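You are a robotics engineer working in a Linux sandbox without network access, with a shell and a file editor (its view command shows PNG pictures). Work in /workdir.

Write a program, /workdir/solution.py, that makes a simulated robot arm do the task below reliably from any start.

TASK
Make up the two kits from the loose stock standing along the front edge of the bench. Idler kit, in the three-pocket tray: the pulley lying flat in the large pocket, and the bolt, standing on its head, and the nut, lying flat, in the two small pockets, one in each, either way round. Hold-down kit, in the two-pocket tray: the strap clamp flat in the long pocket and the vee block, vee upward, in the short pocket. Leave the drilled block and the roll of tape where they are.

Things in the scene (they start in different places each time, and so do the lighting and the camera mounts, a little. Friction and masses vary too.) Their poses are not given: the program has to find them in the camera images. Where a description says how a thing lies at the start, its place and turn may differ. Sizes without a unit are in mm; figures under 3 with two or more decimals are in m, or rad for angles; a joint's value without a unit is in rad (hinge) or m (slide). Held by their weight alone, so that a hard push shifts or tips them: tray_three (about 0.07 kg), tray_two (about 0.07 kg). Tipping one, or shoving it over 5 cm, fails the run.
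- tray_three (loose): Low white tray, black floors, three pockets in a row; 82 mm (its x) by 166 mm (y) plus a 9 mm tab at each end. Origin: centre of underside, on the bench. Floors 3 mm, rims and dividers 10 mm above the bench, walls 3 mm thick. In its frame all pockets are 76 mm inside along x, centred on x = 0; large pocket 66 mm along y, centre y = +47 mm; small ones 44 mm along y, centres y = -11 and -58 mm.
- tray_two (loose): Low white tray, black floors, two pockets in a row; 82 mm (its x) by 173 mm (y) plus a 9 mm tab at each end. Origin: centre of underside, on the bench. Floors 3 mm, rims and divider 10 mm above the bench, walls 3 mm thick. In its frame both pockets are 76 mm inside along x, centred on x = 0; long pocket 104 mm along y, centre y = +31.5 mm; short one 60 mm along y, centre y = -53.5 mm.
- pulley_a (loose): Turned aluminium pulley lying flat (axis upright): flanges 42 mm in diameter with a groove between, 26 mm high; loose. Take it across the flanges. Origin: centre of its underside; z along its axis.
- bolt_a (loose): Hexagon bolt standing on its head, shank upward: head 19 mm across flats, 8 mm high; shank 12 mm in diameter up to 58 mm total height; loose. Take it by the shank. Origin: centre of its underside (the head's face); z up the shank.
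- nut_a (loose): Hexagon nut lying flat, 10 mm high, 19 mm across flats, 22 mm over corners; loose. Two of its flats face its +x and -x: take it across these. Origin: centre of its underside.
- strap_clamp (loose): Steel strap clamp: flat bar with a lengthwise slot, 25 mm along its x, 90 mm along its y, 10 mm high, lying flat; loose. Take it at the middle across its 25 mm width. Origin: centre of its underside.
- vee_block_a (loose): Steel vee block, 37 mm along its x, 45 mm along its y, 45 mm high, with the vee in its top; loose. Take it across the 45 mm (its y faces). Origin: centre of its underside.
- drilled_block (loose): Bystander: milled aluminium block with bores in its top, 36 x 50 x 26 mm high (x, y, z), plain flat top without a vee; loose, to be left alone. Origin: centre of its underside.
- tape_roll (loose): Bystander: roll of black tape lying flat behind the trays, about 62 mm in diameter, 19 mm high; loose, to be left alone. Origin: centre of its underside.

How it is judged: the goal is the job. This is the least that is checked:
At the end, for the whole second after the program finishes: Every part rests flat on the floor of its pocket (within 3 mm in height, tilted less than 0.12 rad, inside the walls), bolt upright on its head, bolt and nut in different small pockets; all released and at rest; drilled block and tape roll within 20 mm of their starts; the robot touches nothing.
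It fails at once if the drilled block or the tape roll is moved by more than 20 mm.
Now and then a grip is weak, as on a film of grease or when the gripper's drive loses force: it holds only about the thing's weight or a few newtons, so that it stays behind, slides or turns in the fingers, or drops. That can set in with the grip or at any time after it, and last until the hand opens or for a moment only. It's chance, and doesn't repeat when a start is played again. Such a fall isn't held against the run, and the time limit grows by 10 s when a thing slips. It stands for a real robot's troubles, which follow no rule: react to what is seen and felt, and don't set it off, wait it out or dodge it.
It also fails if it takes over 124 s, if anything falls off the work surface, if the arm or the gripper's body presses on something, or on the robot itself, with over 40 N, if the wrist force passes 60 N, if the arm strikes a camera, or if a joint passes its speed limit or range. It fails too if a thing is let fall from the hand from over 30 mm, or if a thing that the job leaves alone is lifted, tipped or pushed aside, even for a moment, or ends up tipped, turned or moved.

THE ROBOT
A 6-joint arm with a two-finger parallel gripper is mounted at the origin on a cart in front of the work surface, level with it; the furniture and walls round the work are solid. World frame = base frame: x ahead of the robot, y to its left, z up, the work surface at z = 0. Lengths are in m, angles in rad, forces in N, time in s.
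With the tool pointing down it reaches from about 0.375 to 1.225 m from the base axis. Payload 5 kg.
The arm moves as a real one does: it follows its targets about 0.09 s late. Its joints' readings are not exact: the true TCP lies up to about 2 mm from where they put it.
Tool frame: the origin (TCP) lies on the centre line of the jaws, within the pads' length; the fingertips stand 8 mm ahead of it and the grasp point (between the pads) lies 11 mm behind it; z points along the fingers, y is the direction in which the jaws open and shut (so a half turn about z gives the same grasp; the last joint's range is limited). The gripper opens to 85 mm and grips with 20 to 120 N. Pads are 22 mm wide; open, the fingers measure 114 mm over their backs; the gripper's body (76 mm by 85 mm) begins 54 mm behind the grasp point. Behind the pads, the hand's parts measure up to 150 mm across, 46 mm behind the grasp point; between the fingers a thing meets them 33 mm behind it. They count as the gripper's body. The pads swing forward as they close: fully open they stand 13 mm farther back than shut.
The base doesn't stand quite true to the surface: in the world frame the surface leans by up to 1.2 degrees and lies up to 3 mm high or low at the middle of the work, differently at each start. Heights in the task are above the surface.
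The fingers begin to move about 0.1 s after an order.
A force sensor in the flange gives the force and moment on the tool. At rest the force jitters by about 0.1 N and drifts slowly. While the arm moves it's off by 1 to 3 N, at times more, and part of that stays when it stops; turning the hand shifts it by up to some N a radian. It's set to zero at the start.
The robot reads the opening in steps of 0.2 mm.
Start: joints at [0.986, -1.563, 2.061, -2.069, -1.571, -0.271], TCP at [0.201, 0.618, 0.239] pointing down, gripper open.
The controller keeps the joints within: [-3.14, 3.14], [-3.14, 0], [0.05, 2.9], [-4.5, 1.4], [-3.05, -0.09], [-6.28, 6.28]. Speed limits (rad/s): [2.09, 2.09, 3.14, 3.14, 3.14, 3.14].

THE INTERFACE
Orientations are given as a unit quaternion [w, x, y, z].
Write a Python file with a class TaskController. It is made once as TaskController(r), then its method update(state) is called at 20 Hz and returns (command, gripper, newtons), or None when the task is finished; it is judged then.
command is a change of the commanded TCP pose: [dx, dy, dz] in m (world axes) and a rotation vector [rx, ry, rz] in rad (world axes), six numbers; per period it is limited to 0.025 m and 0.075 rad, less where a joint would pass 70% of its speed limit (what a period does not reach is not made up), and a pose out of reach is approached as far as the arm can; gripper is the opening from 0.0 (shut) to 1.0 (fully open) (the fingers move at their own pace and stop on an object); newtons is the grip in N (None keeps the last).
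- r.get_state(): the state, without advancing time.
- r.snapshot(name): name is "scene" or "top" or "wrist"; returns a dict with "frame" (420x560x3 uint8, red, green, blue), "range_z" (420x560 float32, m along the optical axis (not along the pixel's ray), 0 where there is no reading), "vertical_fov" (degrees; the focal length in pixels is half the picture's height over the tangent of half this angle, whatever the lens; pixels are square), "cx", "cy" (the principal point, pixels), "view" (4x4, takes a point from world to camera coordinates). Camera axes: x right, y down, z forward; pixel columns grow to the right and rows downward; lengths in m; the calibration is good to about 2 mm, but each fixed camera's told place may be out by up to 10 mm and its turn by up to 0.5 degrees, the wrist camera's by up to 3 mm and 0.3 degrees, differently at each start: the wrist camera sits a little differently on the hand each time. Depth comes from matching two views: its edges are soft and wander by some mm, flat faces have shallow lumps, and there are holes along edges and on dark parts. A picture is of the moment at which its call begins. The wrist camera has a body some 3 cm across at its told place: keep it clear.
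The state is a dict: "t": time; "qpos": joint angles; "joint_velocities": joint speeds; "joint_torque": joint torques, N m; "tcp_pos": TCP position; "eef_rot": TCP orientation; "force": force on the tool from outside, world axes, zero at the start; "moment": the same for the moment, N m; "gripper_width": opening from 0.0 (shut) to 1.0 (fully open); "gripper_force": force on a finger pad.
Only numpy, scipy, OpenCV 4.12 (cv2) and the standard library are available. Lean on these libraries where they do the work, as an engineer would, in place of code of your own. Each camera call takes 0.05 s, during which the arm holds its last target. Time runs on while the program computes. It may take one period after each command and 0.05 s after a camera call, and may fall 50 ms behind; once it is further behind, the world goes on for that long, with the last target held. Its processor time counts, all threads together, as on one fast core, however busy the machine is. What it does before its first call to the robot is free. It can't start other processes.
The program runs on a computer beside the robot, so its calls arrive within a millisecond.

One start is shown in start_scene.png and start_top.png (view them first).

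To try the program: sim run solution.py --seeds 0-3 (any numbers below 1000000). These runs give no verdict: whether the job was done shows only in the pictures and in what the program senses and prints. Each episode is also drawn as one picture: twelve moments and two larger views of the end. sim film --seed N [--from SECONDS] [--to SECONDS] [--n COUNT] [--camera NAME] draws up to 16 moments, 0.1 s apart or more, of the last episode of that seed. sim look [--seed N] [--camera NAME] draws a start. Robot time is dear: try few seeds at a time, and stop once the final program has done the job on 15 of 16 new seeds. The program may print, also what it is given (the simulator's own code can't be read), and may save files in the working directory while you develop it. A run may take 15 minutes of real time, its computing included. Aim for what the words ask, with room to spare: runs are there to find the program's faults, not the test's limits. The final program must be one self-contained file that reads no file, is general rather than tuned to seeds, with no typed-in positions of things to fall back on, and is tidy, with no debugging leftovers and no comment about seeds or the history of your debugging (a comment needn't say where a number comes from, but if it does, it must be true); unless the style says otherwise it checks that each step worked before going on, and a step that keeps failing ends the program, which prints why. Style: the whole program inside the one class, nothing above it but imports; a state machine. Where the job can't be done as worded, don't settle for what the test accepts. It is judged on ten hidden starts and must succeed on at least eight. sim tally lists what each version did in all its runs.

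View /workdir/start_scene.png

View /workdir/start_top.png

```bash
cd /workdir; ls -la; sim --help; sim run --help; sim look --help; sim film --help; nproc; python3 -c "import cv2,scipy,sys;print(cv2.__version__,scipy.__version__,sys.version)"; python3 -c "import matplotlib"
```

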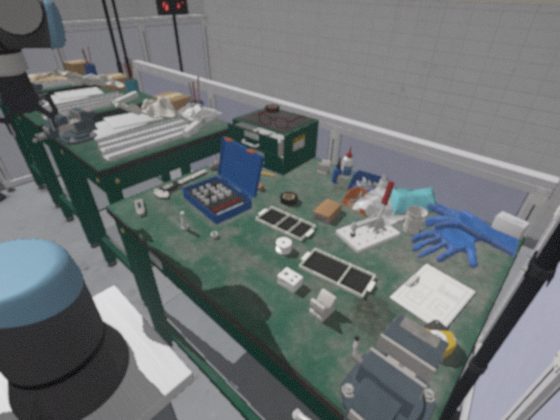

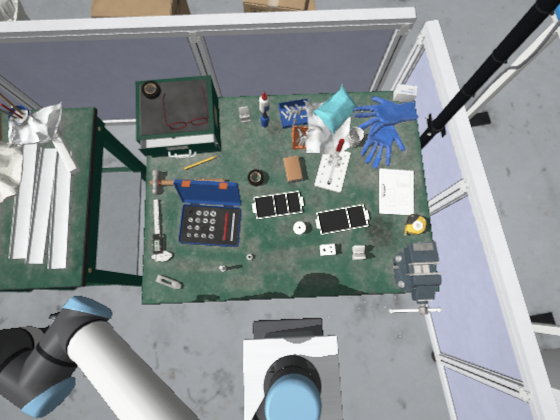

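```text
total 696
drwxr-xr-x  3 agent agent   4096 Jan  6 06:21 .
drwxr-xr-x 23 root  root    4096 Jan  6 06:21 ..
drwxr-xr-x  2 agent agent   4096 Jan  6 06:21 pics
-rw-r--r--  1 agent agent 384848 Jan  1  1970 start_scene.png
-rw-r--r--  1 agent agent 314613 Jan  1  1970 start_top.png
usage: sim [-h] {run,look,film,tally} ...

positional arguments:
  {run,look,film,tally}

options:
  -h, --help            show this help message and exit
usage: sim run [-h] [--seeds SEEDS] [--film] program

positional arguments:
  program

options:
  -h, --help     show this help message and exit
  --seeds SEEDS
  --film
usage: sim look [-h] [--seed SEED] [--camera CAMERA]

options:
  -h, --help       show this help message and exit
  --seed SEED
  --camera CAMERA
usage: sim film [-h] [--seed SEED] [--from START] [--to STOP] [--n N]
                [--camera CAMERA]

options:
  -h, --help       show this help message and exit
  --seed SEED
  --from START
  --to STOP
  --n N
  --camera CAMERA
4
4.12.0 1.16.1 3.13.15 (main, Aug  5 2026, 12:25:43) [GCC 15.3.0]
Traceback (most recent call last):
  File "<string>", line 1, in <module>
    import matplotlib
ModuleNotFoundError: No module named 'matplotlib'
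```

```bash
cd /workdir; for s in 1 2 3 4; do sim look --seed $s --camera top; done; sim look --seed 1 --camera wrist; ls pics; sim tally
```

```text
picture: /workdir/pics/look_1.png
picture: /workdir/pics/look_2.png
picture: /workdir/pics/look_3.png
picture: /workdir/pics/look_4.png
picture: /workdir/pics/look_5.png
look_1.png
look_2.png
look_3.png
look_4.png
look_5.png
no runs yet
```

```bash
cd /workdir; python3 -c "
import cv2,numpy as np
ims=[cv2.imread(f'pics/look_{i}.png') for i in range(1,6)]
print([i.shape for i in ims])
c=[cv2.resize(i[70:330,120:460],None,fx=2.4,fy=2.4,interpolation=cv2.INTER_CUBIC) for i in ims[:4]]
cv2.imwrite('m.png',np.vstack([np.hstack(c[:2]),np.hstack(c[2:])]))"
```

View /workdir/m.png

View /workdir/pics/look_5.png

```text
[(420, 560, 3), (420, 560, 3), (420, 560, 3), (420, 560, 3), (420, 560, 3)]
```

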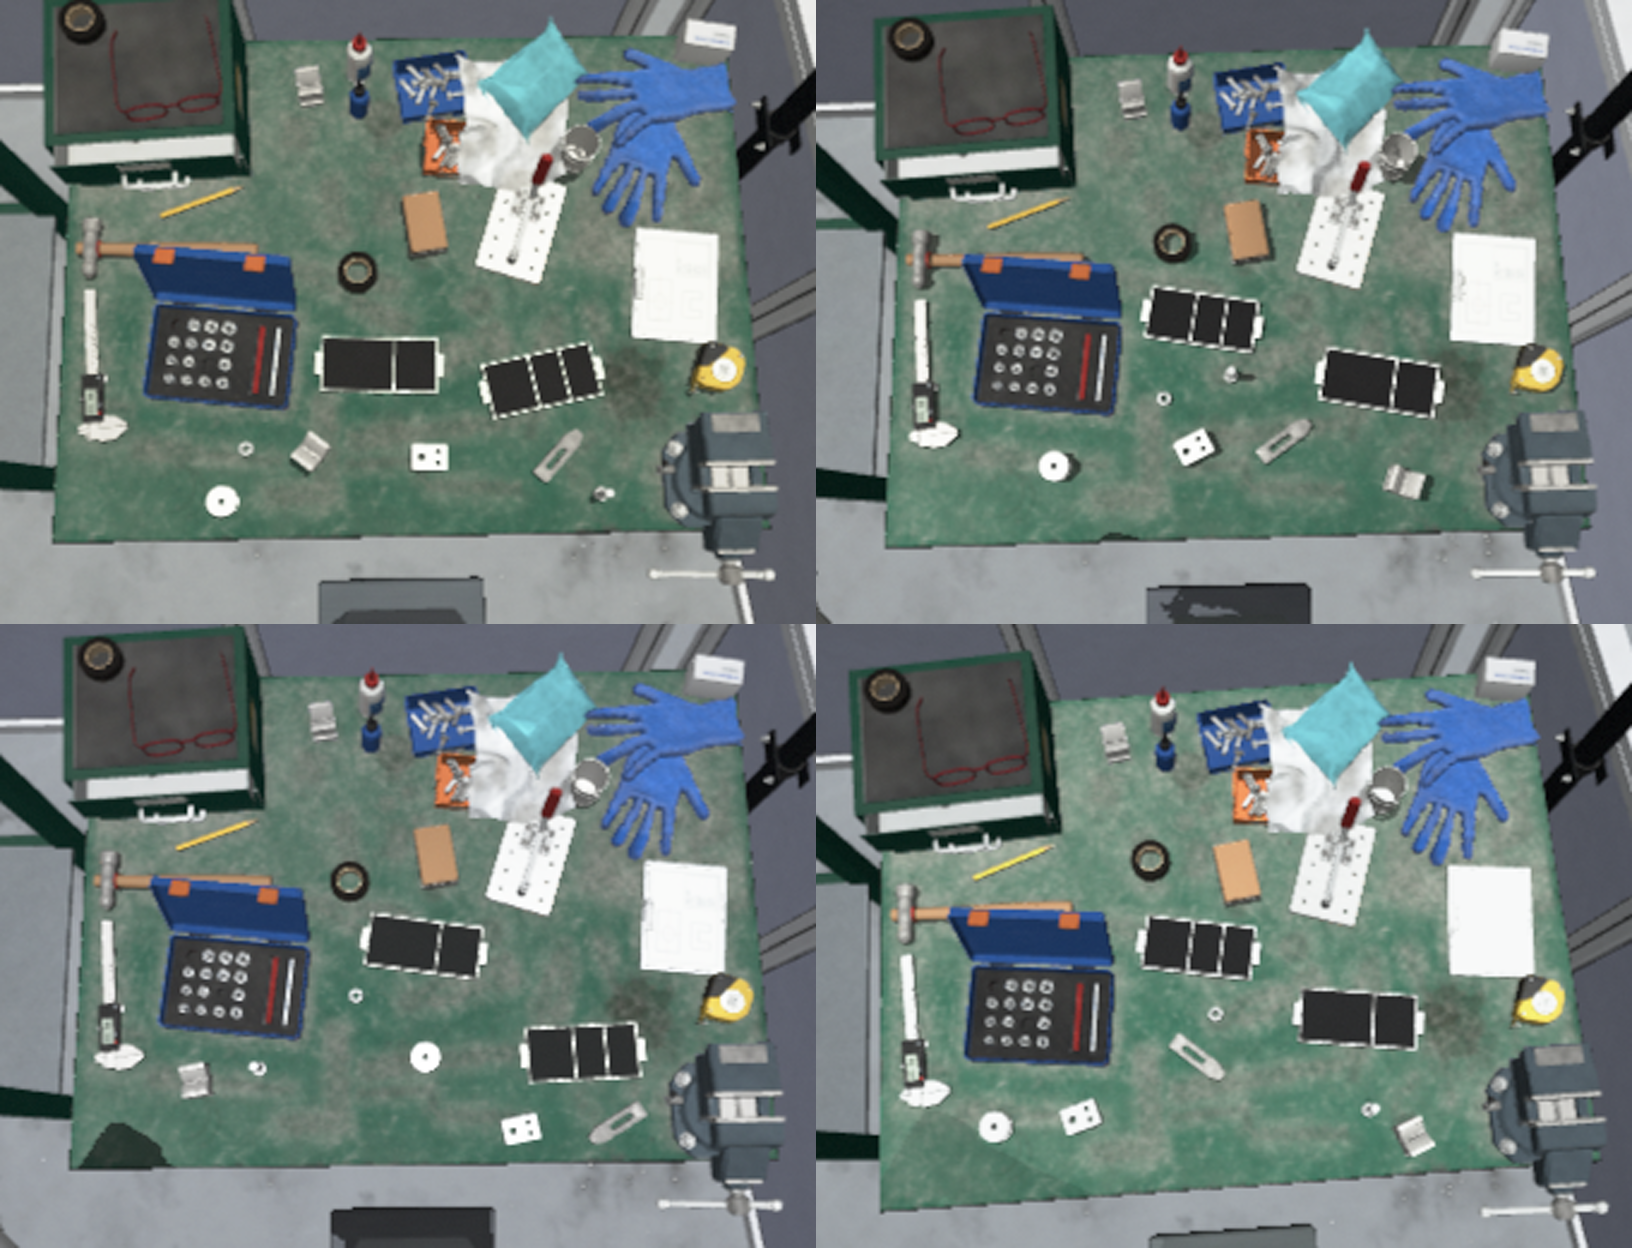

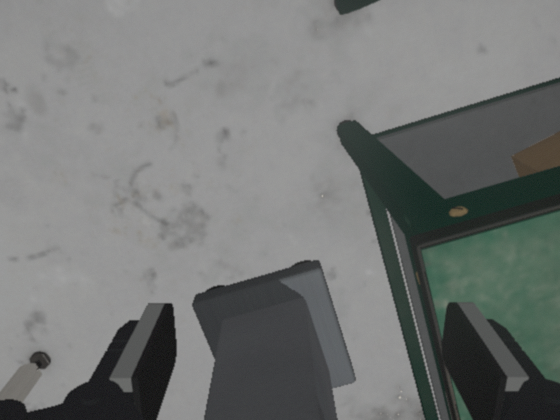

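```bash
cd /workdir; mkdir -p d; cat > p0.py <<'E'
import numpy as np, pickle, time
from scipy.spatial.transform import Rotation as R
class TaskController:
    def __init__(s,r):
        s.r=r
    def update(s,st):
        print(st)
        out={n:s.r.snapshot(n) for n in ("top","scene","wrist")}
        np.set_printoptions(precision=4,suppress=True)
        for n,o in out.items(): print(n,o['vertical_fov'],o['cx'],o['cy'],list(o),'\n',np.linalg.inv(o['view']))
        out['st']=st
        pickle.dump(out,open('/workdir/d/first.pkl','wb'))
        return None
E
sim run p0.py --seeds 1
```

```text
seed 1: ran (1.45 s)
  peaks (forces smoothed over 0.04 s; joint_speed as a share of its limit): {'wrist_N': 0.05, 'joint_speed': 0.0}
  printed:
    {'t': 0.0, 'qpos': array([ 0.98600075, -1.56329815,  2.06120052, -2.06880249, -1.57079929,
           -0.27099816]), 'joint_velocities': array([-0.00010233,  0.00014652, -0.00064802, -0.00026839,  0.00123766,
            0.00043367]), 'joint_torque': array([-8.82843253e-01, -4.14104672e+01, -4.16207073e+01, -4.17325389e+00,
            2.81279646e-03,  3.54985767e-02]), 'tcp_pos': array([0.20064998, 0.61827579, 0.23934497]), 'eef_rot': array([-1.67732991e-05,  8.08910635e-01,  5.87931614e-01,  4.91366354e-05]), 'force': array([0., 0., 0.]), 'moment': array([0.00814097, 0.005427  , 0.00306761]), 'gripper_force': 0.0, 'gripper_width': 1.0002810304449647}
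    top 58.49059084706523 284.04656444982487 213.22391360297703 ['frame', 'range_z', 'vertical_fov', 'cx', 'cy', 'view'] 
     [[-0.0189 -0.9871  0.159   0.3411]
     [-0.9998  0.0183 -0.0052  0.0297]
     [ 0.0022 -0.159  -0.9873  1.3223]
     [ 0.      0.      0.      1.    ]]
    scene 65.59077001757585 277.7805196331807 213.00558834646444 ['frame', 'range_z', 'vertical_fov', 'cx', 'cy', 'view'] 
     [[ 0.6727 -0.4475  0.5893  0.046 ]
     [-0.7398 -0.3909  0.5477 -0.4805]
     [-0.0147 -0.8044 -0.5939  0.5842]
     [ 0.      0.      0.      1.    ]]
    wrist 48.0689044896896 282.4507704979822 204.42240946280907 ['frame', 'range_z', 'vertical_fov', 'cx', 'cy', 'view'] 
     [[ 0.9514 -0.2914 -0.1001  0.2175]
     [-0.3081 -0.8985 -0.3128  0.7032]
     [ 0.0012  0.3284 -0.9445  0.3745]
     [ 0.      0.      0.      1.    ]]
1 run
```

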